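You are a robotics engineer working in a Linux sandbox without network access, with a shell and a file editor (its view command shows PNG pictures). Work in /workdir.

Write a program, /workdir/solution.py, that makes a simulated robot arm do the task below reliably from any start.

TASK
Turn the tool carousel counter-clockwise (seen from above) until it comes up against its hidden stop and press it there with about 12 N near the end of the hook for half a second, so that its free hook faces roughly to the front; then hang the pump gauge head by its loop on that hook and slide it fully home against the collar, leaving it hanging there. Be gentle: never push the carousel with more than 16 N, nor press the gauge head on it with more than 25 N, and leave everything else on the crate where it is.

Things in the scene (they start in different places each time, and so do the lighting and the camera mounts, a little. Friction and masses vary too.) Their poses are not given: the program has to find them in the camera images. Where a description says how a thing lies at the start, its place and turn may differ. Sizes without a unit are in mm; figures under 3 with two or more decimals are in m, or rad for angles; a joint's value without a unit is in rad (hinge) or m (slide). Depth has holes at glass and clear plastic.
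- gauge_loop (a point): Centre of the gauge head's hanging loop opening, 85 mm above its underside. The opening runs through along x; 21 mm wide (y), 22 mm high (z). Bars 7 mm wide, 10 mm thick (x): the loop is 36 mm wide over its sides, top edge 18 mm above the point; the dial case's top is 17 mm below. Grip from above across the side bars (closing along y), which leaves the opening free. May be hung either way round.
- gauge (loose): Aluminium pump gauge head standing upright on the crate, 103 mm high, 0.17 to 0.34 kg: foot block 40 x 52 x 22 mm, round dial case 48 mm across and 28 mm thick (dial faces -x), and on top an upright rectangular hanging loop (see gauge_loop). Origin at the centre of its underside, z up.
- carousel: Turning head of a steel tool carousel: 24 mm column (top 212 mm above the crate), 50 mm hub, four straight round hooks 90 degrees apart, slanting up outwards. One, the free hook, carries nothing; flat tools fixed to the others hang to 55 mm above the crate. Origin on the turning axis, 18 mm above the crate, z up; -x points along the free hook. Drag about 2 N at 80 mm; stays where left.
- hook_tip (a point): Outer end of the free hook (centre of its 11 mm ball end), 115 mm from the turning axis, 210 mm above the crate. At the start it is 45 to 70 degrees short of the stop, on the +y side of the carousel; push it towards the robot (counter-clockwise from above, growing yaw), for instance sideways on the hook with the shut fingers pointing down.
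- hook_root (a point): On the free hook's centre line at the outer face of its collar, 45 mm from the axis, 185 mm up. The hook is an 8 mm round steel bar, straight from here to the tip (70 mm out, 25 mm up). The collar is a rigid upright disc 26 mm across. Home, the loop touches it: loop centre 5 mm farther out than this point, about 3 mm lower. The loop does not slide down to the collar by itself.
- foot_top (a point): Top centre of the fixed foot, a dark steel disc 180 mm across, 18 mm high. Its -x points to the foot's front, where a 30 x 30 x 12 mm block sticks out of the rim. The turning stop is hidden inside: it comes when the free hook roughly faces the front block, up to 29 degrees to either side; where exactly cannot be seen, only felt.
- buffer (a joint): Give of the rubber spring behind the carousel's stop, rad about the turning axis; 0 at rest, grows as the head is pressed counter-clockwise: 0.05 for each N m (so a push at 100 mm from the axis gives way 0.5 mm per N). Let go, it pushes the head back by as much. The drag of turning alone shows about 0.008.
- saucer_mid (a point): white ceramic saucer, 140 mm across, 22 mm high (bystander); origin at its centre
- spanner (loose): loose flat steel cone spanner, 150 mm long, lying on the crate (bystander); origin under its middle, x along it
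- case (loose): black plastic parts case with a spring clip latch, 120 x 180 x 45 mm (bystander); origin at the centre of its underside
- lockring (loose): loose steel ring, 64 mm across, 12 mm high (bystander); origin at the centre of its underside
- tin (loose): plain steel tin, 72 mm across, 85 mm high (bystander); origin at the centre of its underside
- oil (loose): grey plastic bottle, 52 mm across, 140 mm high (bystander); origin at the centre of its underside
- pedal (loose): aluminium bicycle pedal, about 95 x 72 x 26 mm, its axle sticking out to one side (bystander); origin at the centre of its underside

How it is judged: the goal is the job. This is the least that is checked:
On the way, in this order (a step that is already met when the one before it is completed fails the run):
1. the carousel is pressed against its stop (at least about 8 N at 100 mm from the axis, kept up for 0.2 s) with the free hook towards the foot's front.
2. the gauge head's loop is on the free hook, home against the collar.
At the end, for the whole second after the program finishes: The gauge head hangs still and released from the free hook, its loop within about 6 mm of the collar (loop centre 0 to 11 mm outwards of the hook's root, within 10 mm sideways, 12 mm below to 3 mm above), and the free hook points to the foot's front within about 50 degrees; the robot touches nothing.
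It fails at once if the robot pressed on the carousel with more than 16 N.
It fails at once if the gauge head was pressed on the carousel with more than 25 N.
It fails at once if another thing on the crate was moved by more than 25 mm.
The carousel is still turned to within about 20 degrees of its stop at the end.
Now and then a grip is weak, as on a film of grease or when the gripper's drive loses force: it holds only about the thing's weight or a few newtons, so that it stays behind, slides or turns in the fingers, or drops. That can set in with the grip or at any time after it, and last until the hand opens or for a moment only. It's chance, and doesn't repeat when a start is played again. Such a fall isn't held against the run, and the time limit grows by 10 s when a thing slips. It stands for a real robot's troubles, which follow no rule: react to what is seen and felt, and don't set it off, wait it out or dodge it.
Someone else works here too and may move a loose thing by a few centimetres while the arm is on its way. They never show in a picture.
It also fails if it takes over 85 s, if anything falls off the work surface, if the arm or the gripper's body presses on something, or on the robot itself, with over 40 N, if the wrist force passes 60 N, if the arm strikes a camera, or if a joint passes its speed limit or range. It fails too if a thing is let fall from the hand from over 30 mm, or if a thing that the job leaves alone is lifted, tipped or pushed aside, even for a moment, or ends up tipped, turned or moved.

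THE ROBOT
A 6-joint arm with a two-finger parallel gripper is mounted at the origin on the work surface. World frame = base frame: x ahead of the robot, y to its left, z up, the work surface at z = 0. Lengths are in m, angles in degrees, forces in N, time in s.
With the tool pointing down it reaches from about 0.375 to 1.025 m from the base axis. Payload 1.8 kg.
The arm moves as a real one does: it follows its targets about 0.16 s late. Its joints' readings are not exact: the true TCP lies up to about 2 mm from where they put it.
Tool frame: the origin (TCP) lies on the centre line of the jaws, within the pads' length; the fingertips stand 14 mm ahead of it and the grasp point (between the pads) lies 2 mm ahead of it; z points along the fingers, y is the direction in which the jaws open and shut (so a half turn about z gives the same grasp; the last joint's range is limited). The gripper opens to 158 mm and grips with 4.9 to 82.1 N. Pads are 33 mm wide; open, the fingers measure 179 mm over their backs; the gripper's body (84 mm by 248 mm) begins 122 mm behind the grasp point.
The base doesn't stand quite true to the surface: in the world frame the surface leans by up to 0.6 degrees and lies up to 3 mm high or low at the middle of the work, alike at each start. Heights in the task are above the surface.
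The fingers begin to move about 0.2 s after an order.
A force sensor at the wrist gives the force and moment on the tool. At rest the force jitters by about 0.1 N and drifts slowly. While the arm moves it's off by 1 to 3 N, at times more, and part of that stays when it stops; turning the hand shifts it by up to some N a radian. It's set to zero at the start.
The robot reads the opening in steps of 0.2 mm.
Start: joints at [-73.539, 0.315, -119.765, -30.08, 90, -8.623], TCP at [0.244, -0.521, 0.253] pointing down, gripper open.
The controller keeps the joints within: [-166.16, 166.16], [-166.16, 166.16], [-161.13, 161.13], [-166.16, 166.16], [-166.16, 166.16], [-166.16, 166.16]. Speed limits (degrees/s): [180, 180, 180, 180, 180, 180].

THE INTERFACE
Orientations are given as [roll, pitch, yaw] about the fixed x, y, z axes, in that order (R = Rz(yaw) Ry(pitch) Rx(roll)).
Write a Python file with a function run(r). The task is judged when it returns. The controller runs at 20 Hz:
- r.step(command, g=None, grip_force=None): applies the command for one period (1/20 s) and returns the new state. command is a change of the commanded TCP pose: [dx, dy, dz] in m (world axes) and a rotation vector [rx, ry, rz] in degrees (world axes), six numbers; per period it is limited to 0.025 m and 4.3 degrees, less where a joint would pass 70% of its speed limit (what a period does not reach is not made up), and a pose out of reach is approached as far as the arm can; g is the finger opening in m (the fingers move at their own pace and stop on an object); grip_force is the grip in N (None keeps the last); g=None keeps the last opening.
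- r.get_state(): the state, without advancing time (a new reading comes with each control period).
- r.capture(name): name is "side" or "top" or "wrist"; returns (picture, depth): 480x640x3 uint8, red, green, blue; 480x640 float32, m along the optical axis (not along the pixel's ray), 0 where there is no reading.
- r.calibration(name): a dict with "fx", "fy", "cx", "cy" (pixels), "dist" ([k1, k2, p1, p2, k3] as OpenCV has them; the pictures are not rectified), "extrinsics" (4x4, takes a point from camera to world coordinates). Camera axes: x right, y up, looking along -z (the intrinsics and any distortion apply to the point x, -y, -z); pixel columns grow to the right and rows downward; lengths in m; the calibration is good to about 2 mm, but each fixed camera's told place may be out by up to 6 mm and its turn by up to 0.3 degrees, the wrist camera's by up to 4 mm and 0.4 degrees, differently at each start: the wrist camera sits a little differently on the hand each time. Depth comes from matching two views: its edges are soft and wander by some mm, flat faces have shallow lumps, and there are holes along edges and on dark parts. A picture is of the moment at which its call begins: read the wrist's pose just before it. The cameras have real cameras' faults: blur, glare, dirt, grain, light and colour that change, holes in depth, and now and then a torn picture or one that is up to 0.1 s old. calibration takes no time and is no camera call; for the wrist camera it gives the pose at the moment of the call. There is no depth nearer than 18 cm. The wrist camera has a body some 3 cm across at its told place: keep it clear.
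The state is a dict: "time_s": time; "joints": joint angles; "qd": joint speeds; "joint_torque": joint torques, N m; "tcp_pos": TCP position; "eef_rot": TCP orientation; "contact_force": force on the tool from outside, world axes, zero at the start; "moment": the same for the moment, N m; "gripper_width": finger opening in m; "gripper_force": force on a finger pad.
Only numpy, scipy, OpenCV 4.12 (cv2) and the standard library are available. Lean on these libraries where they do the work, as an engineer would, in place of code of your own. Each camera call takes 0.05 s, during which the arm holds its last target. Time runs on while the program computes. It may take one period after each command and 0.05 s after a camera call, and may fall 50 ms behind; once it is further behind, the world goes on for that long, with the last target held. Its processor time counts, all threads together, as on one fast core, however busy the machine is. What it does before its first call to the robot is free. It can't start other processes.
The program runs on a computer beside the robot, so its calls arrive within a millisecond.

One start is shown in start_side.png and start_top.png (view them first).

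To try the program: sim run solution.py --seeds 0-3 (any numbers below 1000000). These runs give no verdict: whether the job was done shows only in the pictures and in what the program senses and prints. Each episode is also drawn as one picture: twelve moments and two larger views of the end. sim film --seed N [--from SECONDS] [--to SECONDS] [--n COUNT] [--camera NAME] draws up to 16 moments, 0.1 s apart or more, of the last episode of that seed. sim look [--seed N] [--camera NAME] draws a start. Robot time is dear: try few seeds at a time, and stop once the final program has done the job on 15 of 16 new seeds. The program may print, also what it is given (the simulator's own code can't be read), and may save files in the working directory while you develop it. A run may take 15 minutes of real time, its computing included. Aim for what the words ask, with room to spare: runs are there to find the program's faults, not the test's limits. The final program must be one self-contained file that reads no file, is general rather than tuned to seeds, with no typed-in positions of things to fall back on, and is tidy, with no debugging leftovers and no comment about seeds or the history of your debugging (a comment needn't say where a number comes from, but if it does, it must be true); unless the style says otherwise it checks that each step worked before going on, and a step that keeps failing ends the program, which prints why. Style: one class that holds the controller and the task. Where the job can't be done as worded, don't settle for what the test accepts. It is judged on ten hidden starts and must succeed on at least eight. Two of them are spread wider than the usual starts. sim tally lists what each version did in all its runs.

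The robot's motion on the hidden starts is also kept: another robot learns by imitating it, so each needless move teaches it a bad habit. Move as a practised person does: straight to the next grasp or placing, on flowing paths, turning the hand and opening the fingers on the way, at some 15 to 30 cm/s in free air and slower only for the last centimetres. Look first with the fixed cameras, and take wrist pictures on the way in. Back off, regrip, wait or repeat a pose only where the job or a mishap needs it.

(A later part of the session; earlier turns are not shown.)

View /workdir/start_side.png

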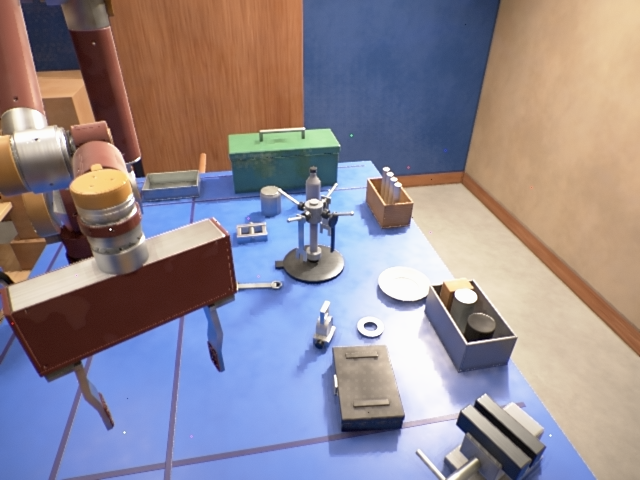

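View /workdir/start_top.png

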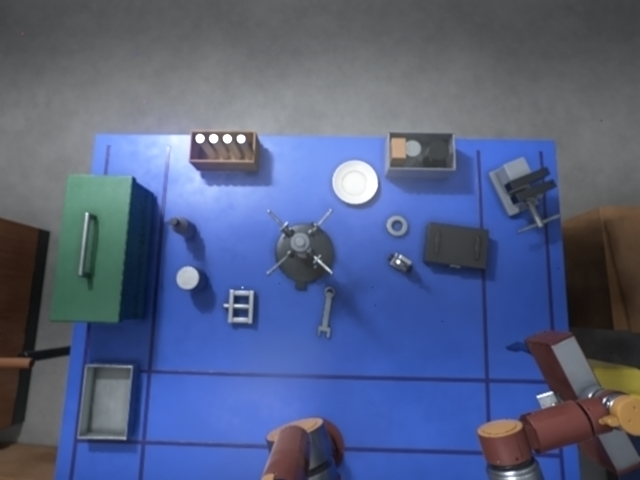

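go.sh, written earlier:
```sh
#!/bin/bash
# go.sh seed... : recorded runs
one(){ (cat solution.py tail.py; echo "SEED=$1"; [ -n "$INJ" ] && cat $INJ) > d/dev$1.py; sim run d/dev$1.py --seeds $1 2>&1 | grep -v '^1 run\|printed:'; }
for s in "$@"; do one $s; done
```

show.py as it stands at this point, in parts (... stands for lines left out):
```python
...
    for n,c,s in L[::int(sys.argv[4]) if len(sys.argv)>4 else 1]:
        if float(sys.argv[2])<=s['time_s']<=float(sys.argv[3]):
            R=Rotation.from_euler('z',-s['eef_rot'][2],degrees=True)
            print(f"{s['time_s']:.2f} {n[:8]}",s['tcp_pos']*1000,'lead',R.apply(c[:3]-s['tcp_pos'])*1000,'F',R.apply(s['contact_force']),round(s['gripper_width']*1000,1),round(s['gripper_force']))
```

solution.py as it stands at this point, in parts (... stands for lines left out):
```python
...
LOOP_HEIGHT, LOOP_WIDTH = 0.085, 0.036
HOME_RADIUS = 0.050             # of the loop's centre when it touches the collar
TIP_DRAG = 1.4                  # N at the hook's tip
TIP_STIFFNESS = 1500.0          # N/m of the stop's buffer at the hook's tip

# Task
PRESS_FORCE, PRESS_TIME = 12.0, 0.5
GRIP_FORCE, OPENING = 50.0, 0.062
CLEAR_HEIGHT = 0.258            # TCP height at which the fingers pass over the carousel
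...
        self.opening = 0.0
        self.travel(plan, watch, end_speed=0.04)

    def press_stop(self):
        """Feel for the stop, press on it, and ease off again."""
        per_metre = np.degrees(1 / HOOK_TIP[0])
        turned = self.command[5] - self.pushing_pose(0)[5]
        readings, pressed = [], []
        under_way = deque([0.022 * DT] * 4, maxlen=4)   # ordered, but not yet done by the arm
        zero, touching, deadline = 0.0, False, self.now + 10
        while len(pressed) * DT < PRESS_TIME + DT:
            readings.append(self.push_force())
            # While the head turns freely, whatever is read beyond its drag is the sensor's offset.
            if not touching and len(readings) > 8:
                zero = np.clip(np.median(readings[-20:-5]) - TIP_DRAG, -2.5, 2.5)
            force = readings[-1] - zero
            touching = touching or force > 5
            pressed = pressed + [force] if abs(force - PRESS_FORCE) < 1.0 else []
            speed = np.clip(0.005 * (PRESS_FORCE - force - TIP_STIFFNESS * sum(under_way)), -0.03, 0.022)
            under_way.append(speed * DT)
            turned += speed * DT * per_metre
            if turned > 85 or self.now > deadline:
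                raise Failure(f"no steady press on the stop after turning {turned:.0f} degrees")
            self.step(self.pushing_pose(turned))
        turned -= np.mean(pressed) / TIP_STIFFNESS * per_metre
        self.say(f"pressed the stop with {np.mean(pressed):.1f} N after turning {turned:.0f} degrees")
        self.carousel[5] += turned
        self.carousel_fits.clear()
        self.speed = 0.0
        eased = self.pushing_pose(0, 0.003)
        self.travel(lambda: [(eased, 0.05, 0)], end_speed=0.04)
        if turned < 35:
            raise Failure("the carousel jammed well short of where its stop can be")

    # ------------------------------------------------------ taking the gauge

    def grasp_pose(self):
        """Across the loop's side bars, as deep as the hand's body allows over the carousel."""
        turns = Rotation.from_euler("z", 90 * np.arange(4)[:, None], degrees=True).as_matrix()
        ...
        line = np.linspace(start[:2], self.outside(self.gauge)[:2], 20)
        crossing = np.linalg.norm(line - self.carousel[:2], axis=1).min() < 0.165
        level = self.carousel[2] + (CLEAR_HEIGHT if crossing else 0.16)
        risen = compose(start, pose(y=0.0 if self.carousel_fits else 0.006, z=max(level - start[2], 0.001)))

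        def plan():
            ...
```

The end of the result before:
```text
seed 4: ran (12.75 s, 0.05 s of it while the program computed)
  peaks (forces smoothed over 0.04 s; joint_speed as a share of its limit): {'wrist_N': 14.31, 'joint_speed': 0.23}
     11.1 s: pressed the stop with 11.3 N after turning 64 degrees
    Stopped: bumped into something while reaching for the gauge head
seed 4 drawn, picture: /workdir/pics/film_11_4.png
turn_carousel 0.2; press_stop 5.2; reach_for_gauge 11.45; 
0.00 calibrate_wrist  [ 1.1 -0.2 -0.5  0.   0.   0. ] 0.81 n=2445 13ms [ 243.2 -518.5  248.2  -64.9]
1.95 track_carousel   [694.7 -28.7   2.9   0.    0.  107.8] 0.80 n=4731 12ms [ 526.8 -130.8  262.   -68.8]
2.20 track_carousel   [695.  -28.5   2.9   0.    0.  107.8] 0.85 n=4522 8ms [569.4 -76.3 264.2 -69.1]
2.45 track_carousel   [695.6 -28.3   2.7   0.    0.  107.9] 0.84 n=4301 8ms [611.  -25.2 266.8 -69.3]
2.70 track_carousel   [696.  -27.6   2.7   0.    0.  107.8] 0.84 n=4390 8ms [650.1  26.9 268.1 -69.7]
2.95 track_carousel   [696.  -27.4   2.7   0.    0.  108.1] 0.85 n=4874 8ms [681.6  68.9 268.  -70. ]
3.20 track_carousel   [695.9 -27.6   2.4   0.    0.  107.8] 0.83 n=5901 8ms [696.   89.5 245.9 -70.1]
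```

```bash
cd /workdir; python3 show.py 4 3 12 2
```

```text
3.05 turn_car [689.3  82.3 261.2] lead [-3.4  7.7 -5.8] F [-0.9  1.3 -0.8] 0.5 0
3.15 turn_car [692.5  87.9 249.8] lead [ -1.7   3.7 -12.5] F [-0.6 -0.3 -0.3] 0.5 0
3.30 turn_car [695.6  90.2 231.7] lead [ -0.8  -2.  -10.1] F [0.4 1.9 0.1] 0.5 0
3.40 turn_car [692.8  90.1 219.5] lead [-0.1 -2.1 -9. ] F [-0.   1.2 -0.4] 0.5 0
3.50 turn_car [689.8  90.  211.9] lead [ 0.5 -8.  -5.3] F [-0.2  0.3  0.5] 0.5 0
3.60 turn_car [680.2  90.  203.1] lead [ 3.2 -7.4  3.5] F [-1.7  1.5 -1.6] 0.5 0
3.70 turn_car [672.9  88.6 202.7] lead [ 3.6 -6.1  4. ] F [-0.4  0.5 -1.1] 0.5 0
3.80 turn_car [668.7  87.1 204.9] lead [ 2.9 -6.7  1.8] F [ 0.7  1.9 -0.9] 0.5 1
3.90 turn_car [663.3  86.  204.5] lead [ 3.4 -6.2  2.1] F [-0.5  0.3 -2.1] 0.5 1
4.00 turn_car [658.7  84.4 204.7] lead [ 3.1 -6.3  1.9] F [ 0.8  0.6 -1.8] 0.5 1
4.10 turn_car [654.1  82.8 204.7] lead [ 3.2 -6.4  2. ] F [ 0.2  1.6 -2.5] 0.5 1
4.20 turn_car [649.7  80.9 204.8] lead [ 3.1 -6.6  1.9] F [ 0.8  1.3 -1.6] 0.5 1
4.30 turn_car [645.3  79.  204.8] lead [ 3.  -6.7  1.9] F [ 0.4  1.8 -3.3] 0.5 1
4.40 turn_car [641.1  76.8 204.8] lead [ 3.  -6.9  1.8] F [ 0.1  1.2 -1.2] 0.5 1
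4.50 turn_car [636.9  74.5 204.9] lead [ 2.9 -7.1  1.8] F [-0.   1.5 -1.6] 0.5 1
4.60 turn_car [632.9  72.  204.9] lead [ 2.8 -7.2  1.7] F [-0.1  1.6 -2. ] 0.5 1
4.70 turn_car [628.9  69.3 205. ] lead [ 2.7 -7.4  1.7] F [ 0.5  1.8 -1.4] 0.5 1
4.80 turn_car [625.1  66.5 205. ] lead [ 2.7 -7.6  1.6] F [0.7 1.6 0. ] 0.5 1
4.90 turn_car [621.4  63.5 205.1] lead [ 2.6 -7.8  1.6] F [ 0.   2.2 -1.2] 0.5 1
5.00 turn_car [617.9  60.4 205.1] lead [ 2.5 -8.   1.5] F [-0.7  1.9 -0.9] 0.5 1
5.10 turn_car [614.4  57.2 205.2] lead [ 2.2 -8.5  1.5] F [-0.7  3.  -1.6] 0.5 1
5.20 press_st [611.   53.6 205.2] lead [ 2.1 -7.5  1.4] F [-0.6  1.1 -1.8] 0.5 1
5.30 press_st [608.7  51.2 205.2] lead [ 2.4 -6.   1.4] F [-0.6  1.9 -1. ] 0.5 1
5.40 press_st [607.2  48.9 205.4] lead [ 2.1 -5.4  1.2] F [-1.2  1.3 -1. ] 0.5 1
5.50 press_st [606.   46.3 205.8] lead [ 1.5 -4.7  0.9] F [-1.4  1.8 -0.5] 0.5 1
5.60 press_st [604.7  43.8 205.9] lead [ 1.  -3.9  0.7] F [-1.2  2.3 -0.3] 0.5 1
5.70 press_st [603.5  41.3 206. ] lead [ 0.6 -3.   0.7] F [-0.9  1.5  0.5] 0.5 1
5.80 press_st [602.4  39.  206.1] lead [ 0.2 -2.5  0.6] F [-1.   1.9  0.3] 0.5 1
5.90 press_st [601.3  37.  206.1] lead [ 0.1 -2.3  0.6] F [-1.5  1.  -0.4] 0.5 1
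6.00 press_st [600.1  35.1 206.1] lead [-0.  -2.2  0.5] F [-1.3  1.  -0.5] 0.5 1
6.10 press_st [599.   33.2 206.1] lead [-0.  -2.2  0.5] F [-1.8  2.  -0.3] 0.5 1
6.20 press_st [597.9  31.4 206.2] lead [-0.  -2.   0.5] F [-1.6  2.3 -0. ] 0.5 1
6.30 press_st [596.8  29.6 206.2] lead [-0.  -2.   0.5] F [-1.8  1.3 -0.1] 0.5 1
6.40 press_st [595.9  28.1 206.2] lead [-0.  -2.3  0.5] F [-0.9  2.  -0.3] 0.5 1
6.50 press_st [595.   26.5 206.2] lead [ 0.  -2.6  0.5] F [-1.5  3.2 -1.1] 0.5 1
6.60 press_st [594.1  25.  206.2] lead [ 0.1 -2.7  0.5] F [-1.   3.5 -1. ] 0.5 2
6.70 press_st [593.3  23.8 206.2] lead [ 0.1 -2.9  0.4] F [-0.3  3.8 -1.4] 0.5 2
6.80 press_st [592.6  22.2 206.2] lead [ 0.1 -3.   0.4] F [-0.9  5.1 -1.7] 0.5 2
6.90 press_st [591.9  20.8 206.2] lead [ 0.1 -2.7  0.4] F [ 0.1  5.6 -1.2] 0.5 3
7.00 press_st [591.4  19.7 206.3] lead [ 0.1 -2.8  0.4] F [ 0.4  5.6 -1.4] 0.5 3
7.10 press_st [590.9  18.7 206.3] lead [ 0.1 -3.1  0.4] F [-0.1  5.8 -1.7] 0.5 3
7.20 press_st [590.4  17.6 206.3] lead [ 0.1 -3.3  0.4] F [ 0.1  6.3 -1.7] 0.5 3
7.30 press_st [589.9  16.7 206.3] lead [ 0.1 -3.5  0.4] F [ 1.2  6.9 -1.3] 0.5 3
7.40 press_st [589.5  15.8 206.3] lead [ 0.1 -3.6  0.3] F [ 0.7  7.2 -1.7] 0.5 4
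7.50 press_st [589.2  15.  206.3] lead [ 0.1 -3.8  0.3] F [ 0.5  7.3 -1.7] 0.5 4
7.60 press_st [588.8  14.2 206.3] lead [ 0.1 -4.   0.3] F [ 0.9  8.2 -1.4] 0.5 4
7.70 press_st [588.5  13.5 206.3] lead [ 0.1 -4.   0.3] F [ 1.4  8.3 -1.9] 0.5 4
7.80 press_st [588.3  12.9 206.3] lead [ 0.1 -4.1  0.3] F [ 1.6  8.5 -2.2] 0.5 4
7.90 press_st [588.   12.3 206.3] lead [ 0.1 -4.4  0.3] F [ 1.7  9.3 -2. ] 0.5 4
8.00 press_st [587.8  11.7 206.4] lead [ 0.1 -4.3  0.3] F [ 1.   9.5 -2. ] 0.5 4
8.10 press_st [587.6  11.3 206.4] lead [ 0.1 -4.4  0.3] F [ 1.3  8.8 -2.3] 0.5 5
8.20 press_st [587.4  10.8 206.4] lead [ 0.  -4.8  0.3] F [ 1.6  8.9 -2.1] 0.5 5
8.30 press_st [587.2  10.1 206.4] lead [ 0.  -4.9  0.3] F [ 1.6 10.  -1.6] 0.5 5
8.40 press_st [587.1   9.7 206.4] lead [ 0.1 -4.7  0.3] F [ 1.1  9.8 -2.1] 0.5 5
8.50 press_st [586.9   9.4 206.4] lead [ 0.  -5.   0.3] F [ 0.9  9.9 -2. ] 0.5 5
8.60 press_st [586.8   8.9 206.4] lead [-0.  -5.1  0.2] F [ 1.4  9.7 -2.3] 0.5 5
8.70 press_st [586.7   8.5 206.4] lead [-0.  -5.2  0.2] F [ 1.7 10.2 -1.9] 0.5 5
8.80 press_st [586.5   8.1 206.4] lead [-0.1 -5.2  0.2] F [ 1.9 10.4 -1.6] 0.5 5
8.90 press_st [586.4   7.8 206.4] lead [-0.1 -5.3  0.2] F [ 1.8 10.8 -1.7] 0.4 5
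9.00 press_st [586.3   7.5 206.5] lead [-0.1 -5.3  0.2] F [ 1.9 10.5 -1.8] 0.4 5
9.10 press_st [586.2   7.2 206.5] lead [-0.1 -5.5  0.2] F [ 1.9 10.6 -1.3] 0.4 5
9.20 press_st [586.1   6.9 206.5] lead [-0.1 -5.5  0.2] F [ 1.5 11.  -1.2] 0.4 5
9.30 press_st [586.1   6.6 206.5] lead [-0.1 -5.5  0.2] F [ 1.9 10.9 -1.5] 0.4 5
9.40 press_st [586.    6.4 206.5] lead [-0.2 -5.6  0.2] F [ 1.6 11.1 -1.5] 0.4 6
9.50 press_st [585.9   6.1 206.5] lead [-0.2 -5.7  0.2] F [ 1.8 11.  -1.4] 0.4 6
9.60 press_st [585.8   5.9 206.5] lead [-0.2 -5.7  0.2] F [ 1.8 11.2 -1.3] 0.4 6
9.70 press_st [585.8   5.7 206.5] lead [-0.2 -5.8  0.2] F [ 1.8 11.2 -1.2] 0.4 6
9.80 press_st [585.7   5.4 206.5] lead [-0.2 -5.8  0.2] F [ 2.  11.1 -1.2] 0.4 6
9.90 press_st [585.7   5.3 206.5] lead [-0.3 -6.   0.2] F [ 1.5 11.2 -1.3] 0.4 6
10.00 press_st [585.6   5.1 206.5] lead [-0.3 -6.1  0.1] F [ 1.9 11.2 -1.1] 0.4 6
10.10 press_st [585.6   4.9 206.5] lead [-0.3 -6.1  0.1] F [ 1.8 11.7 -1.4] 0.4 6
10.20 press_st [585.5   4.7 206.5] lead [-0.3 -6.1  0.1] F [ 1.9 12.  -1.1] 0.4 6
10.30 press_st [585.5   4.6 206.5] lead [-0.3 -6.1  0.1] F [ 1.8 11.8 -1.3] 0.4 6
10.40 press_st [585.4   4.5 206.5] lead [-0.3 -6.2  0.1] F [ 1.8 12.1 -1.3] 0.4 6
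10.50 press_st [585.4   4.4 206.5] lead [-0.3 -6.1  0.1] F [ 1.6 11.6 -1.3] 0.4 6
10.60 press_st [585.4   4.3 206.5] lead [-0.3 -6.3  0.1] F [ 1.9 11.7 -1.3] 0.4 6
10.70 press_st [585.3   4.2 206.5] lead [-0.4 -6.3  0.1] F [ 1.9 11.9 -1.1] 0.4 6
10.80 press_st [585.3   4.  206.5] lead [-0.4 -6.3  0.1] F [ 1.9 11.8 -1.2] 0.4 6
10.90 press_st [585.3   3.9 206.5] lead [-0.4 -6.4  0.1] F [ 1.6 12.1 -1.1] 0.4 6
11.00 press_st [585.3   3.8 206.5] lead [-0.4 -6.3  0.1] F [ 2.1 12.2 -1.1] 0.4 6
11.10 press_st [585.2   3.8 206.5] lead [-0.4 -6.4  0.1] F [ 1.8 12.2 -1.1] 0.4 6
11.20 press_st [585.2   3.7 206.5] lead [-0.1 -4.8  0.1] F [ 1.9 12.1 -1.2] 0.4 6
11.30 press_st [585.2   3.7 206.5] lead [ 0.7 -0.5  0.2] F [ 2.1 12.  -2. ] 0.4 6
11.40 press_st [585.1   5.1 206.2] lead [1.6 2.3 0.4] F [ 4.1 11.8 -5.3] 0.4 6
```

```bash
cd /workdir; python3 - <<'E'
s=open('solution.py').read()
a=s.index('    def press_stop');b=s.index('    # ------------------------------------------------------ taking')
s=s[:a]+'''    def press_stop(self):
        """Feel for the stop, press on it, and ease off again."""
        per_metre = np.degrees(1 / HOOK_TIP[0])
        turned = self.command[5] - self.pushing_pose(0)[5]
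        readings, pressed = [], []
        under_way = deque([FEEL_SPEED * DT] * 4, maxlen=4)      # ordered, but not yet done by the arm
        zero, touching, deadline = 0.0, False, self.now + 10
        while len(pressed) * DT < PRESS_TIME + DT:
            readings.append(self.push_force())
            # While the head turns freely, whatever is read beyond its drag is the sensor's offset.
            if not touching and len(readings) > 11:
                zero = np.clip(np.median(readings[-24:-8]) - TIP_DRAG, -2.0, 2.0)
            force = np.mean(readings[-2:]) - zero
            touching = touching or force > 4.5
            pressed = pressed + [force] if abs(force - PRESS_FORCE) < (1.5 if pressed else 0.7) else []
            to_go = (PRESS_FORCE - force) / PUSH_STIFFNESS - sum(under_way)
            under_way.append(np.clip(5.0 * to_go, -FEEL_SPEED, FEEL_SPEED) * DT)
            turned += under_way[-1] * per_metre
            if turned > 90 or self.now > deadline:
                raise Failure(f"no steady press on the stop after turning {turned:.0f} degrees")
            self.step(self.pushing_pose(turned))

        turned = wrap(bearing(self.hand - self.carousel) - bearing(self.pushing_pose(0) - self.carousel))
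        turned -= np.degrees(BUFFER_GIVE * pressed[-1] * HOOK_TIP[0])
        self.say(f"pressed the stop with {np.mean(pressed):.1f} N after turning {turned:.0f} degrees")
        self.carousel[5] += turned
        self.carousel_fits.clear()
        self.speed = 0.0
        self.travel(lambda: [(self.pushing_pose(0, 0.012), 0.05, 0)],
                    lambda: self.push_force() - zero < 6, end_speed=0.03)
        if turned < 35:
            raise Failure("the carousel jammed well short of where its stop can be")

'''+s[b:]
s=s.replace("TIP_STIFFNESS = 1500.0          # N/m of the stop's buffer at the hook's tip","BUFFER_GIVE = 0.05              # rad per N m\nPUSH_STIFFNESS = 900.0          # N/m at the hook's tip, buffer and arm together")
s=s.replace("PRESS_FORCE, PRESS_TIME = 12.0, 0.5","PRESS_FORCE, PRESS_TIME, FEEL_SPEED = 12.0, 0.5, 0.032")
s=s.replace("y=0.0 if self.carousel_fits else 0.006","y=0.0 if self.carousel_fits else 0.012")
open('solution.py','w').write(s)
E
sed -i "s/round(s\['gripper_force'\])/round(s['gripper_force'],1)/" show.py; ./go.sh 4; python3 show.py 4;python3 show.py 4 6 30 2
```

```text
seed 4: stopped at 19.55 s: the program stopped with an error, or used up its computing time (19.55 s)
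  peaks (forces smoothed over 0.04 s; joint_speed as a share of its limit): {'wrist_N': 13.41, 'joint_speed': 0.58}
    Traceback (most recent call last):
      File "/workdir/d/dev4.py", line 721, in run
        finally: pickle.dump((LOG,FITS,PICS,ME[0].mount_error),open('d/r%d.pkl'%SEED,'wb'))
                 ~~~~~~~~~~~^^^^^^^^^^^^^^^^^^^^^^^^^^^^^^^^^^^^^^^^^^^^^^^^^^^^^^^^^^^^^^^
    OSError: [Errno 27] File too large
      9.4 s: pressed the stop with 11.3 N after turning 60 degrees
    [ 4.97359590e-02 -7.81084386e-04  1.80798245e-01 -1.91208429e-01
      1.69010637e+00 -1.80021046e+02]
seed 4 drawn, picture: /workdir/pics/film_12_4.png
Traceback (most recent call last):
  File "/workdir/show.py", line 4, in <module>
    L,F,P,me=pickle.load(open(f'd/r{sys.argv[1]}.pkl','rb'));S=np.array([1000]*3+[1]*3)
             ~~~~~~~~~~~^^^^^^^^^^^^^^^^^^^^^^^^^^^^^^^^^^^^
_pickle.UnpicklingError: pickle data was truncated
Traceback (most recent call last):
  File "/workdir/show.py", line 4, in <module>
    L,F,P,me=pickle.load(open(f'd/r{sys.argv[1]}.pkl','rb'));S=np.array([1000]*3+[1]*3)
             ~~~~~~~~~~~^^^^^^^^^^^^^^^^^^^^^^^^^^^^^^^^^^^^
_pickle.UnpicklingError: pickle data was truncated
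```

View /workdir/pics/film_12_4.png

```bash
cd /workdir; python3 - <<'E'
s=open('tail.py').read()
s=s[:s.index('    finally:')]+'''    finally:
        pickle.dump((LOG,FITS,len(PICS),ME[0].mount_error),open('d/r%d.pkl'%SEED,'wb'))
        import os; os.makedirs('d/p%d'%SEED,exist_ok=True)
        for i,p in enumerate(PICS): pickle.dump(p,open('d/p%d/%d.pkl'%(SEED,i),'wb'))
'''
open('tail.py','w').write(s)
E
df -h . | tail -1; ./go.sh 2; python3 show.py 2;python3 show.py 2 5 30 2
```

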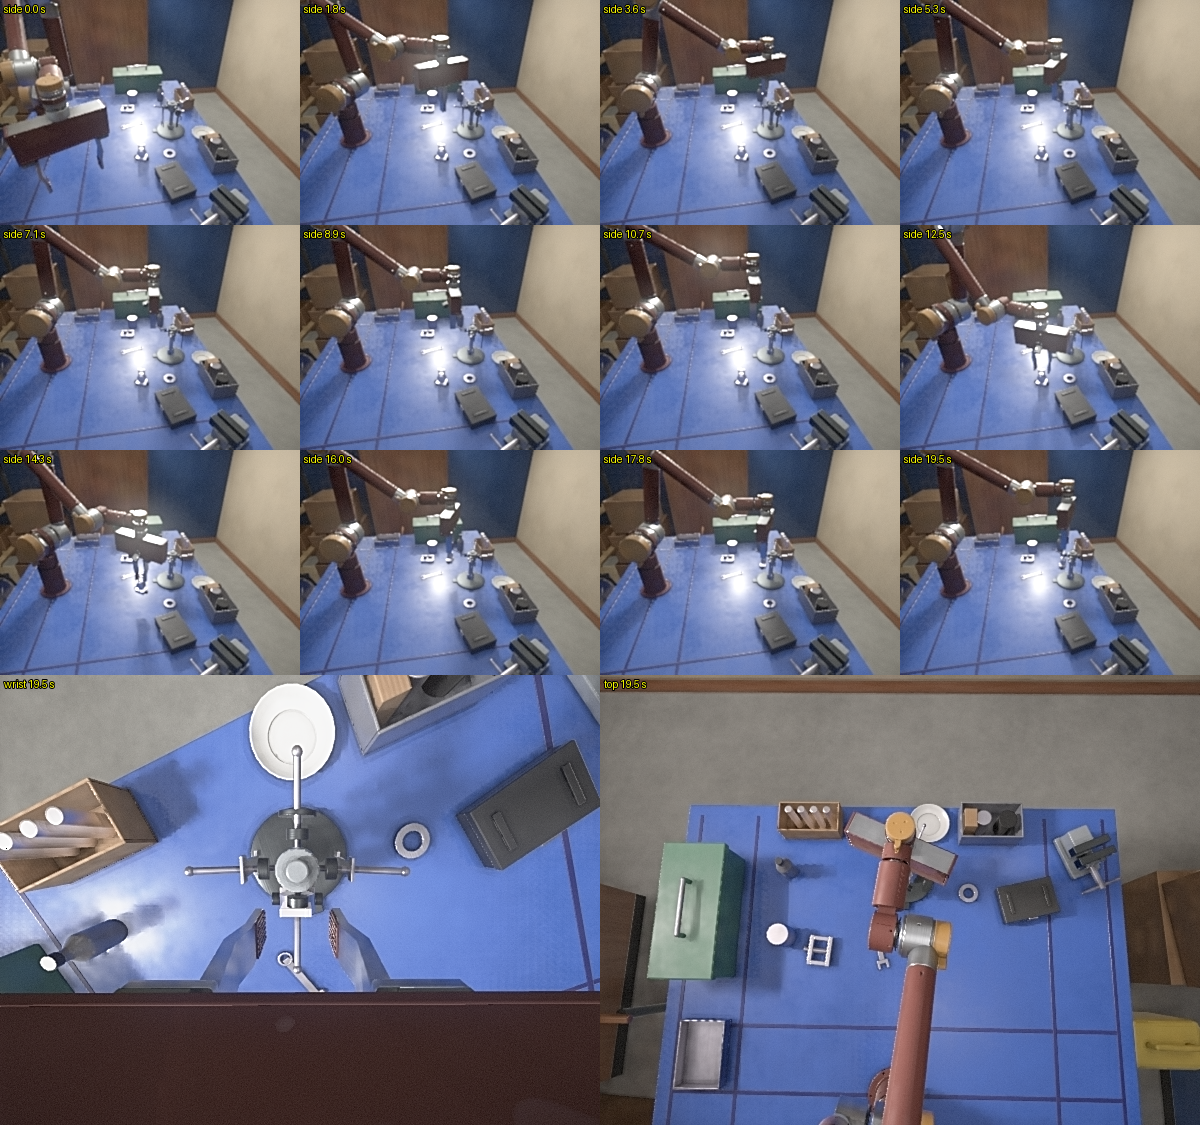

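```text
/dev/vda        252G  2.1G   80G   3% /
seed 2: ran (22.11 s, 0.11 s of it while the program computed)
  peaks (forces smoothed over 0.04 s; joint_speed as a share of its limit): {'wrist_N': 12.72, 'joint_speed': 0.3}; upsets: ['gauge was moved 19 mm at 12.3 s']
      9.8 s: pressed the stop with 11.3 N after turning 73 degrees
    [ 4.97568249e-02 -7.71416119e-04  1.80590340e-01 -2.45919567e-01
      1.91348135e+00 -1.80032077e+02]
seed 2 drawn, picture: /workdir/pics/film_13_2.png
turn_carousel 0.15; press_stop 5.0; reach_for_gauge 10.3; grip 13.4; carry_to_hook 13.85; slide_home 17.15; release 19.45; withdraw 19.75; run 20.4; 
0.00 calibrate_wrist  [-3.5 -0.9 -1.1  0.   0.   0. ] 0.80 n=2494 8ms [ 243.2 -518.5  248.2  -64.9]
2.10 track_carousel   [536.5 -36.1   2.2   0.    0.   87.1] 0.78 n=2631 15ms [498.8 -71.2 262.6 -85.5]
2.35 track_carousel   [536.6 -35.9   2.3   0.    0.   87. ] 0.85 n=3698 10ms [529.9 -14.5 264.6 -87.6]
2.60 track_carousel   [535.4 -35.9   2.3   0.    0.   87.3] 0.85 n=4791 8ms [557.4  36.2 266.7 -89.3]
2.85 track_carousel   [535.6 -36.2   2.2   0.    0.   87.3] 0.83 n=5688 8ms [576.7  68.7 257.5 -90.6]
3.10 track_carousel   [535.3 -36.    2.4   0.    0.   87.2] 0.83 n=7263 8ms [577.3  74.9 227.  -90.8]
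10.45 track_carousel   [536.8 -36.4   3.    0.    0.  152. ] 0.83 n=8419 12ms [434.4  26.7 209.1 -17.6]
10.60 track_carousel   [536.8 -36.6   2.7   0.    0.  151.1] 0.79 n=7427 12ms [435.7  30.3 225.3 -17.8]
10.75 track_carousel   [536.7 -36.4   2.7   0.    0.  149.7] 0.82 n=6378 8ms [438.6  29.9 242.6 -17.9]
11.65 track_standing_g [ 582.8 -252.7   87.6    0.     0.     1.6] 0.84 n=1080 8ms [ 533.6 -144.   258.6  -12.6]
11.90 track_standing_g [ 581.9 -252.8   87.7    0.     0.     1.7] 0.88 n=906 12ms [ 558.7 -198.8  257.9  -10. ]
12.15 track_standing_g [ 582.8 -251.3   87.1    0.     0.     2.6] 0.89 n=983 8ms [ 576.9 -241.5  243.7   -5.4]
12.40 track_standing_g [ 599.4 -260.5   87.7    0.     0.     3.3] 0.93 n=1168 8ms [ 583.6 -252.6  205.8   -1. ]
12.65 track_standing_g [ 599.5 -259.8   87.6    0.     0.     2.2] 0.94 n=1540 8ms [ 589.2 -256.8  165.8    2.2]
12.90 track_standing_g [ 599.9 -260.2   87.9    0.     0.     1.1] 0.97 n=2125 11ms [ 599.4 -262.6  128.7    2.9]
13.15 track_standing_g [ 599.8 -260.1   88.     0.     0.     1. ] 0.97 n=2567 12ms [ 600.  -262.4  104.     2.5]
13.85 track_held_gauge [-0.   0.  -1.7 -0.  -0.1 -0.1] 0.97 n=2542 8ms [ 599.7 -260.7   90.     1.2]
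14.15 track_held_gauge [ 0.1 -0.  -1.7  0.   0.2 -0.2] 0.95 n=2594 8ms [ 594.  -256.    95.2    1.2]
14.45 track_held_gauge [ 0.1 -0.  -1.6  0.   0.  -0. ] 0.94 n=2594 8ms [ 597.  -257.5  138.7    1.2]
14.75 track_held_gauge [ 0.1 -0.  -1.8 -0.   0.1 -0.2] 0.94 n=2602 4ms [ 588.3 -244.1  171.    -0.9]
15.05 track_held_gauge [-0.   0.  -1.7  0.  -0.  -0. ] 0.95 n=2597 4ms [ 552.2 -217.4  184.    -5.5]
15.35 track_held_gauge [ 0.1 -0.  -1.7  0.   0.  -0.1] 0.97 n=2540 4ms [ 491.6 -205.3  198.9  -10.6]
15.65 track_held_gauge [ 0.1  0.  -1.7  0.   0.   0.5] 0.95 n=2579 8ms [ 430.7 -170.2  208.5  -14.6]
15.95 track_held_gauge [-0.1 -0.  -1.6 -0.   0.   0. ] 0.94 n=2560 8ms [ 384.8 -114.   214.1  -17.7]
16.25 track_held_gauge [ 0.1  0.  -1.7  0.   0.1  0.1] 0.96 n=2572 8ms [361.3 -47.9 216.7 -21. ]
16.55 track_held_gauge [ 0.1  0.  -1.7 -0.   0.1 -0.6] 0.97 n=2580 8ms [361.8  11.  213.4 -24.6]
16.85 track_held_gauge [-0.   0.  -1.6  0.  -0.1  0.3] 0.95 n=2571 4ms [390.4  36.9 213.6 -28.2]
16.85 track_carousel   [537.3 -36.8   2.9   0.    0.  149.7] 0.84 n=7858 12ms [390.4  36.9 213.6 -28.2]
17.15 track_held_gauge [-0.1 -0.  -1.6  0.  -0.2 -0.3] 0.92 n=2108 8ms [416.4  33.9 214.1 -29.5]
17.45 track_held_gauge [ 0.1 -0.  -1.6  0.  -0.  -0.3] 0.81 n=2132 8ms [428.5  27.5 213.3 -30.2]
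17.75 track_held_gauge [ 0.1  0.  -1.6 -0.  -0.1 -0.1] 0.80 n=2210 4ms [439.7  20.1 212.2 -30.3]
18.05 track_held_gauge [-0.   0.  -1.6 -0.  -0.2 -0.1] 0.77 n=2368 8ms [454.   11.7 206.5 -30.3]
18.35 track_held_gauge [-0.1  0.  -1.6  0.  -0.3 -0.6] 0.73 n=2275 8ms [470.1   2.5 199.4 -30.3]
20.55 track_carousel   [536.  -35.8   2.4   0.    0.  149.7] 0.81 n=5378 12ms [494.7 -12.8 257.  -30.3]
20.55 find_hanging_gau [  50.    -0.2  180.6   -1.4    1.9 -180.3] 0.86 n=1038 15ms [494.7 -12.8 257.  -30.3]
20.60 track_carousel   [536.2 -35.9   2.4   0.    0.  149.7] 0.78 n=5369 12ms [494.4 -12.8 257.4 -30.3]
20.60 find_hanging_gau [  51.6   -0.5  180.1   -0.2   -0.4 -179.9] 0.84 n=991 12ms [494.4 -12.8 257.4 -30.3]
20.65 track_carousel   [536.3 -36.    2.4   0.    0.  149.7] 0.79 n=5344 12ms [494.4 -12.8 257.8 -30.3]
20.65 find_hanging_gau [  49.8   -0.8  180.6   -0.2    2.1 -180. ] 0.81 n=986 12ms [494.4 -12.8 257.8 -30.3]
5.00 press_st [485.2  69.4 208. ] lead [ 1.2 -8.  -1.7] F [ 0.7  0.1 -3.2] 0.5 0.7
5.10 press_st [482.2  67.9 208. ] lead [ 1.3 -7.6 -1.7] F [ 1.9  1.5 -2.4] 0.5 0.7
5.20 press_st [479.5  66.4 208. ] lead [ 1.2 -7.6 -1.8] F [ 1.   1.5 -2.3] 0.5 0.7
5.30 press_st [476.9  64.9 208.1] lead [ 1.1 -7.7 -1.8] F [ 0.3  1.4 -2. ] 0.5 0.7
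5.40 press_st [474.1  63.2 207.9] lead [ 1.2 -7.2 -1.6] F [-1.2  1.9  0.1] 0.5 0.8
5.50 press_st [471.3  60.9 207.6] lead [ 1.  -6.4 -1.4] F [-1.7  0.8  1.4] 0.5 0.8
5.60 press_st [468.3  58.2 206.9] lead [ 0.7 -5.3 -0.6] F [-2.   2.2  1.8] 0.5 0.8
5.70 press_st [465.5  55.5 206.4] lead [ 0.4 -4.1 -0.1] F [-0.6  1.8  1.3] 0.5 0.8
5.80 press_st [463.2  53.3 206.1] lead [ 0.2 -3.7  0.1] F [-0.7  1.9  1.1] 0.5 0.8
5.90 press_st [460.9  51.  206. ] lead [-0.1 -3.3  0.3] F [0.1 1.1 1.5] 0.5 0.8
6.00 press_st [458.6  48.8 205.9] lead [-0.1 -3.2  0.4] F [-1.   1.1  1.1] 0.5 0.8
6.10 press_st [456.4  46.7 205.9] lead [-0.2 -3.2  0.3] F [-1.4  1.5  1.1] 0.5 0.8
6.20 press_st [454.2  44.6 205.9] lead [-0.2 -3.1  0.4] F [-1.   2.2  0.9] 0.5 0.8
6.30 press_st [452.2  42.6 205.9] lead [-0.1 -2.9  0.4] F [-0.2  1.8  1.1] 0.5 0.8
6.40 press_st [450.3  40.4 205.9] lead [-0.2 -3.1  0.4] F [-1.3  1.   1. ] 0.5 0.8
6.50 press_st [448.3  38.3 205.9] lead [-0.1 -2.8  0.4] F [-0.6  1.3  1.5] 0.5 0.8
6.60 press_st [446.6  36.1 205.9] lead [-0.1 -3.   0.4] F [-0.7  0.6  1. ] 0.5 0.8
6.70 press_st [444.7  33.9 205.8] lead [-0.1 -3.1  0.4] F [-0.8  2.4  0.6] 0.5 0.8
6.80 press_st [443.   31.7 205.9] lead [-0.1 -3.3  0.4] F [0.3 3.5 0.8] 0.5 1.1
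6.90 press_st [441.5  29.8 205.9] lead [ 0.  -3.3  0.3] F [0.  3.1 0.7] 0.5 1.5
7.00 press_st [440.2  28.  205.9] lead [ 0.  -3.5  0.3] F [ 1.1  4.3 -0. ] 0.5 2.0
7.10 press_st [439.   26.1 205.9] lead [ 0.  -3.5  0.3] F [0.7 5.  0.2] 0.5 2.4
7.20 press_st [437.9  24.5 206. ] lead [ 0.1 -3.2  0.3] F [ 1.2  5.4 -0.2] 0.5 2.7
7.30 press_st [437.   23.2 206. ] lead [ 0.1 -3.4  0.3] F [ 1.5  6.2 -0.2] 0.5 3.0
7.40 press_st [436.2  21.9 206. ] lead [ 0.1 -3.6  0.3] F [ 1.4  6.7 -1.2] 0.5 3.3
7.50 press_st [435.5  20.8 206. ] lead [ 0.2 -3.6  0.3] F [ 2.1  7.3 -1.4] 0.5 3.6
7.60 press_st [434.9  19.7 206. ] lead [ 0.2 -3.8  0.3] F [ 2.5  7.5 -1.1] 0.5 3.8
7.70 press_st [434.3  18.8 206. ] lead [ 0.2 -3.9  0.3] F [ 2.3  8.3 -1.9] 0.5 4.0
7.80 press_st [433.8  18.  206. ] lead [ 0.2 -4.   0.2] F [ 2.2  8.3 -1.5] 0.5 4.1
7.90 press_st [433.4  17.2 206. ] lead [ 0.2 -4.   0.2] F [ 2.2  8.1 -1.9] 0.5 4.3
8.00 press_st [433.   16.5 206. ] lead [ 0.2 -4.3  0.2] F [ 2.9  9.1 -1.5] 0.5 4.5
8.10 press_st [432.6  15.7 206. ] lead [ 0.2 -4.3  0.2] F [ 3.5  9.4 -1.2] 0.5 4.6
8.20 press_st [432.3  15.2 206. ] lead [ 0.3 -4.2  0.2] F [ 3.3  9.5 -1.9] 0.5 4.7
8.30 press_st [432.   14.7 206. ] lead [ 0.2 -4.4  0.2] F [ 3.1 10.  -2. ] 0.5 4.8
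8.40 press_st [431.8  14.2 206. ] lead [ 0.2 -4.4  0.2] F [ 3.7 10.1 -2.2] 0.5 4.9
8.50 press_st [431.6  13.8 206. ] lead [ 0.2 -4.4  0.2] F [ 3.8  9.9 -2.3] 0.5 5.0
8.60 press_st [431.4  13.5 206.1] lead [ 0.2 -4.6  0.2] F [ 3.8 10.3 -2.6] 0.5 5.1
8.70 press_st [431.2  13.1 206.1] lead [ 0.2 -4.5  0.2] F [ 3.8 10.4 -2.2] 0.5 5.2
8.80 press_st [431.1  12.8 206.1] lead [ 0.2 -4.6  0.2] F [ 3.7 10.5 -2.1] 0.5 5.2
8.90 press_st [430.9  12.5 206.1] lead [ 0.2 -4.7  0.2] F [ 3.8 10.9 -2.1] 0.4 5.3
9.00 press_st [430.8  12.2 206.1] lead [ 0.2 -4.7  0.2] F [ 3.5 10.9 -2.2] 0.4 5.3
9.10 press_st [430.7  12.  206.1] lead [ 0.2 -4.7  0.2] F [ 3.7 10.9 -2.2] 0.4 5.4
9.20 press_st [430.6  11.8 206.1] lead [ 0.2 -4.8  0.2] F [ 4.  11.2 -2.6] 0.4 5.4
9.30 press_st [430.5  11.5 206.1] lead [ 0.2 -4.8  0.2] F [ 4.  11.  -2.3] 0.4 5.5
9.40 press_st [430.4  11.4 206.1] lead [ 0.2 -4.8  0.2] F [ 3.8 11.3 -2. ] 0.4 5.5
9.50 press_st [430.4  11.2 206.1] lead [ 0.2 -4.8  0.2] F [ 3.9 11.1 -2.4] 0.4 5.5
9.60 press_st [430.3  11.1 206.1] lead [ 0.2 -4.8  0.2] F [ 4.  11.  -2.3] 0.4 5.6
9.70 press_st [430.2  10.9 206.1] lead [ 0.1 -4.9  0.2] F [ 4.2 11.2 -2.1] 0.4 5.6
9.80 press_st [430.2  10.8 206.1] lead [ 0.1 -4.9  0.2] F [ 4.1 11.3 -2.2] 0.4 5.6
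9.90 press_st [430.1  10.8 206.1] lead [ 0.5 -3.1  0.2] F [ 3.9 11.4 -2.2] 0.4 5.6
10.00 press_st [430.1  10.9 206. ] lead [1.6 2.1 0.3] F [ 4.9 10.  -3.3] 0.4 5.4
10.10 press_st [429.7  14.5 204.8] lead [3.7 5.3 1.5] F [ 4.7  9.1 -2.5] 0.5 4.9
10.20 press_st [431.1  18.6 204.5] lead [3.9 6.5 1.7] F [ 4.5  6.8 -2.1] 0.5 4.0
10.30 reach_fo [432.3  22.5 204. ] lead [4.2 7.3 2.2] F [ 5.2  6.  -2.9] 0.5 3.1
10.40 reach_fo [433.9  25.2 206. ] lead [ 3.4  6.9 11.9] F [ 2.9  4.2 -4.3] 0.5 2.4
10.55 reach_fo [434.8  29.6 219.9] lead [ 3.9  6.  14.2] F [ 0.7  4.7 -3.8] 0.5 1.7
10.70 reach_fo [436.3  29.8 236.4] lead [ 3.5  7.9 13.5] F [-0.5  1.3  0.1] 0.5 0.0
10.85 reach_fo [442.9  29.1 251.9] lead [5.2 0.4 7.6] F [-0.1 -0.2  0.9] 0.5 0.0
10.95 reach_fo [448.2  24.8 258.7] lead [11.2 -9.7  1.6] F [-1.6  1.   1.1] 7.0 0.0
11.05 reach_fo [455.8  10.4 260.5] lead [ 17.4 -16.8  -0.2] F [-1.5  1.3  2.5] 32.9 0.0
11.15 reach_fo [464.9 -10.7 258.8] lead [ 24.3 -22.4   1.4] F [-2.2  1.2 -0.4] 56.9 0.0
11.25 reach_fo [478.7 -36.9 259.1] lead [ 24.5 -23.9   1.2] F [-1.3 -0.6 -0. ] 61.4 0.0
11.35 reach_fo [492.6 -63.8 259.1] lead [ 23.8 -24.    1.1] F [-1.9 -1.3 -1.6] 61.9 0.0
11.45 reach_fo [506.  -90.3 258.8] lead [ 23.2 -23.9   1.4] F [0.3 0.8 1.6] 61.9 0.0
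11.55 reach_fo [ 519.8 -117.1  258.8] lead [ 23.2 -24.8   1.5] F [ 0.6 -0.2  0.9] 61.9 0.0
11.65 reach_fo [ 533.6 -144.   258.6] lead [ 22.5 -24.8   1.6] F [ 0.3 -0.2 -1. ] 61.9 0.0
11.80 reach_fo [ 550.3 -178.8  258. ] lead [ 14.  -17.6   2.3] F [-1.5 -1.3  0.7] 61.9 0.0
11.90 reach_fo [ 558.7 -198.8  257.9] lead [ 16.4 -24.2   0.7] F [-0.9  0.   1.9] 61.9 0.0
12.05 reach_fo [ 569.9 -228.4  252.9] lead [ 10.6 -14.2  -5.6] F [-1.2 -0.9  0.5] 61.9 0.0
12.15 reach_fo [ 576.9 -241.5  243.7] lead [  6.2 -10.  -17.8] F [1.6 0.1 1.3] 61.9 0.0
12.30 reach_fo [ 580.5 -250.6  218.7] lead [  2.2  -2.  -13.7] F [-0.8 -0.9 -0.7] 61.9 0.0
12.40 reach_fo [ 583.6 -252.6  205.8] lead [ -0.8  -0.1 -19.9] F [-0.   1.2  2.5] 61.9 0.0
12.55 reach_fo [ 582.1 -252.   179.4] lead [  4.6  -4.7 -15.3] F [-2.3  0.1 -1.9] 61.9 0.0
12.65 reach_fo [ 589.2 -256.8  165.8] lead [  5.4  -3.  -20.3] F [ 0.9 -1.3  3.7] 61.9 0.0
12.80 reach_fo [ 592.2 -258.7  137.1] lead [  5.9  -1.7 -10. ] F [-1.7  1.8 -1.9] 61.9 0.0
12.90 reach_fo [ 599.4 -262.6  128.7] lead [ -0.2   2.4 -16.2] F [0.4 0.3 1.9] 61.9 0.0
13.05 reach_fo [ 597.5 -261.3  108.8] lead [ 1.9  1.  -5.4] F [-0.8  1.1 -1.4] 61.9 0.0
13.15 reach_fo [ 600.  -262.4  104. ] lead [-0.4  2.2 -9. ] F [ 1.1 -0.4  1.5] 61.9 0.0
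13.30 reach_fo [ 598.1 -260.9   92. ] lead [ 1.6  0.7 -2.2] F [-1.1  1.6 -1.1] 61.9 0.0
13.40 grip [ 598.6 -261.3   89.9] lead [ 1.2  1.1 -0.1] F [ 0.  -0.1 -0.4] 61.9 0.0
13.50 grip [ 599.4 -261.5   90.2] lead [ 0.4  1.4 -0.3] F [-0.   0.   0.1] 61.9 0.0
13.60 grip [ 599.4 -261.6   90. ] lead [ 0.4  1.4 -0.2] F [-0.5 -0.2 -0. ] 55.5 0.0
13.70 grip [ 599.8 -260.9   90. ] lead [ 0.   0.8 -0.2] F [ 0.3 -0.9 -1.3] 35.6 50.0
13.80 grip [ 599.7 -260.8   90. ] lead [ 0.1  0.7 -0.2] F [-0.1 -0.5  0.8] 35.6 50.0
13.95 carry_to [ 599.7 -260.7   90. ] lead [0.1 0.6 1.8] F [-0.  -0.9  0.6] 35.6 50.0
14.05 carry_to [ 598.9 -259.6   90.1] lead [ 0.9 -0.5 11.7] F [ 1.5 -1.  -2.4] 35.6 50.0
14.15 carry_to [ 594.  -256.    95.2] lead [ 5.7 -4.2 22.6] F [-0.4  0.9 -5.2] 35.6 50.0
14.30 carry_to [ 598.8 -258.6  119.8] lead [ 1.  -1.6 14.2] F [ 2.5  0.3 -1.7] 35.6 50.0
14.40 carry_to [ 597.1 -258.   131.4] lead [ 2.6 -2.1 19.4] F [-0.2 -1.1 -5.4] 35.6 50.0
14.55 carry_to [ 596.6 -256.5  154.3] lead [-1.1  1.7  8.7] F [-1.9 -0.3 -1.9] 35.6 50.0
14.65 carry_to [ 594.5 -252.7  163.4] lead [-7.5  8.6  6.3] F [ 0.2  0.1 -2.4] 35.6 50.0
14.75 carry_to [ 588.3 -244.1  171. ] lead [-11.9  11.6   3.1] F [ 1.7 -0.8 -0.2] 35.6 50.0
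14.90 carry_to [ 572.8 -228.   176.4] lead [-12.5   5.3   3.6] F [ 2.1  0.8 -2.6] 35.6 50.0
15.00 carry_to [ 559.3 -222.   181. ] lead [-17.4   0.5   5.2] F [-1.3 -2.1 -2.8] 35.6 50.0
15.15 carry_to [ 532.  -215.6  190.3] lead [-14.2  -3.3   2. ] F [-3.4 -1.  -1.5] 35.6 50.0
15.25 carry_to [ 515.7 -211.3  194.6] lead [-25.1  -3.1   2.7] F [-1.6  1.3 -3.4] 35.6 50.0
15.35 carry_to [ 491.6 -205.3  198.9] lead [-28.4   0.7   2.5] F [-0.4 -0.1 -0.8] 35.6 50.0
15.50 carry_to [ 460.2 -189.6  204.3] lead [-20.9   2.5   0.4] F [ 1.1  1.1 -2.8] 35.6 50.0
15.60 carry_to [ 441.2 -177.8  207.3] lead [-24.4   9.4   0.1] F [-0.1 -1.3 -1.4] 35.6 50.0
15.75 carry_to [ 412.4 -150.7  210.7] lead [-13.8   6.8  -1.1] F [-3.4  3.8 -0.6] 35.6 50.0
15.85 carry_to [ 398.6 -137.3  212.4] lead [-20.3  16.3  -0.8] F [-0.2 -3.8 -1.7] 35.6 50.0
15.95 carry_to [ 384.8 -114.   214.1] lead [-21.1  18.3  -1. ] F [ 3.   0.1 -1.8] 35.6 50.0
16.10 carry_to [368.6 -82.1 215.7] lead [-13.3  16.1  -1.6] F [-1.1 -0.7 -2.8] 35.6 50.0
16.20 carry_to [363.6 -59.1 216.7] lead [-13.1  20.6  -2.4] F [-0.   0.9 -3.4] 35.6 50.0
16.35 carry_to [360.7 -23.9 216.6] lead [-5.2 10.3 -2.3] F [ 0.   4.7 -0.8] 35.6 50.0
16.45 carry_to [360.9  -9.6 216.7] lead [-4.3 18.9 -2.3] F [ 0.9 -2.7 -3.4] 35.6 50.0
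16.55 carry_to [361.8  11.  213.4] lead [ 5.5 20.4  1. ] F [-1.2 -1.7 -4.7] 35.6 50.0
16.70 carry_to [374.4  29.4 213.7] lead [ 9.4 12.2  0.7] F [-1.4 -2.5 -1.9] 35.6 50.0
16.80 carry_to [384.4  36.6 213.6] lead [15.8  8.8  0.9] F [-2.5  0.2 -3.4] 35.6 50.0
16.95 carry_to [400.8  35.6 214. ] lead [10.   2.5  0.5] F [ 1.7 -0.2 -2.2] 35.6 50.0
17.05 carry_to [408.2  35.4 214. ] lead [11.3  1.6  0.4] F [-1.   1.4 -2.4] 35.6 50.0
17.15 slide_ho [416.4  33.9 214.1] lead [ 7.6 -0.5  0.2] F [-0.1  0.1 -2.8] 35.6 50.0
17.30 slide_ho [422.3  31.7 213.5] lead [ 5.8 -1.5  0.7] F [-0.5 -0.1 -2.4] 35.6 50.0
17.40 slide_ho [426.   29.2 213.2] lead [ 6.8 -1.1  0.7] F [-0.4  0.2 -2.6] 35.6 50.0
17.55 slide_ho [433.4  24.3 213.3] lead [ 3.6 -0.5  0.4] F [ 1.   0.5 -2.3] 35.6 50.0
17.65 slide_ho [436.4  22.6 212.9] lead [ 4.3 -0.5  0.1] F [-0.4 -0.1 -2.2] 35.6 50.0
17.75 slide_ho [439.7  20.1 212.2] lead [ 4.6 -0.  -0.6] F [-0.6 -1.1 -3.8] 35.6 50.0
17.90 slide_ho [445.9  16.1 209.8] lead [ 4.6  0.2 -1.1] F [-0.3 -1.6 -2.6] 35.6 50.0
18.00 slide_ho [450.8  13.7 207.8] lead [ 7.6 -0.1 -2.2] F [-0.9 -0.6 -2.2] 35.6 50.0
18.15 slide_ho [459.8   8.4 203.8] lead [ 4.  -0.  -0.8] F [ 1.2  0.3 -3.6] 35.6 50.0
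18.25 slide_ho [464.3   6.2 201.6] lead [ 6.3 -0.4 -1.4] F [-0.4  1.5 -2.3] 35.6 50.0
18.35 slide_ho [470.1   2.5 199.4] lead [ 7.7 -0.1 -2.4] F [ 0.8 -0.  -2.3] 35.6 50.0
18.50 slide_ho [477.7  -2.2 195.7] lead [ 5.5  0.1 -1.2] F [-0.7  0.6 -3.2] 35.6 50.0
18.60 slide_ho [483.3  -5.2 193.6] lead [ 7.5 -0.1 -2.2] F [-0.1 -0.4 -3.1] 35.6 50.0
18.70 slide_ho [488.7  -8.4 191.2] lead [ 3.3 -0.1 -0.7] F [ 1.1 -0.2 -2.1] 35.6 50.0
18.80 slide_ho [490.7  -9.7 189.7] lead [ 2. -0. -0.] F [ 0.2  0.4 -2.5] 35.6 50.0
18.90 slide_ho [492.  -10.4 189.1] lead [ 2.2 -0.   0.4] F [-0.2 -0.1 -3. ] 35.6 50.0
19.00 slide_ho [493.5 -11.1 189.1] lead [ 2.1 -0.2  0.2] F [-0.5  0.2 -3. ] 35.6 50.0
19.10 slide_ho [494.7 -11.7 188.6] lead [ 2.5 -0.3  0.5] F [-1.4 -0.1 -2.4] 35.6 50.0
19.20 slide_ho [495.1 -12.  188.2] lead [ 0.8 -0.2  0.4] F [-2.3 -0.5 -2.2] 35.6 50.0
19.30 slide_ho [495.7 -12.  188.2] lead [ 0.2 -0.5 -1.3] F [-2.7 -0.3 -1.9] 35.6 50.0
19.40 slide_ho [496.8 -12.2 187.5] lead [-0.8 -0.9 -2.7] F [-3.7 -0.2 -2. ] 35.6 50.0
19.50 release [497.8 -12.3 186.8] lead [-1.7 -1.3 -2.7] F [-4.8 -0.5  1.1] 35.6 50.0
19.60 release [498.2 -12.1 186.6] lead [-2.  -1.7 -2.5] F [-6.9 -0.8  4.7] 35.6 50.0
19.70 release [499.3 -14.1 187.4] lead [-3.9 -0.5 -3.2] F [ 0.6 -1.   0.4] 53.3 0.0
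19.80 withdraw [498.1 -13.7 186.2] lead [-2.7 -0.3 -0.1] F [-0.1 -0.6 -0.2] 61.0 0.0
19.90 withdraw [496.5 -13.3 186.3] lead [-1.1  0.2  9.8] F [-0.2  0.4 -0. ] 61.9 0.0
20.00 withdraw [491.6 -12.  191.6] lead [ 3.8  1.5 20.5] F [-1.1 -1.7 -2.3] 61.9 0.0
20.10 withdraw [494.1 -12.7 208.2] lead [ 1.3  0.9 19.8] F [0.2 0.4 0. ] 61.9 0.0
20.20 withdraw [494.4 -12.9 223.9] lead [ 1.   0.9 19.8] F [-0.2  1.4 -0.2] 61.9 0.0
20.30 withdraw [494.7 -12.8 239.1] lead [ 0.7  0.7 16.9] F [ 0.5 -0.2  0.3] 61.9 0.0
20.40 run [495.4 -12.9 251.1] lead [0.  0.4 9.6] F [0.8 0.7 0.9] 61.9 0.0
20.50 run [495.1 -12.9 256.3] lead [0.3 0.6 4.4] F [-0.5  0.3  0.3] 61.9 0.0
```

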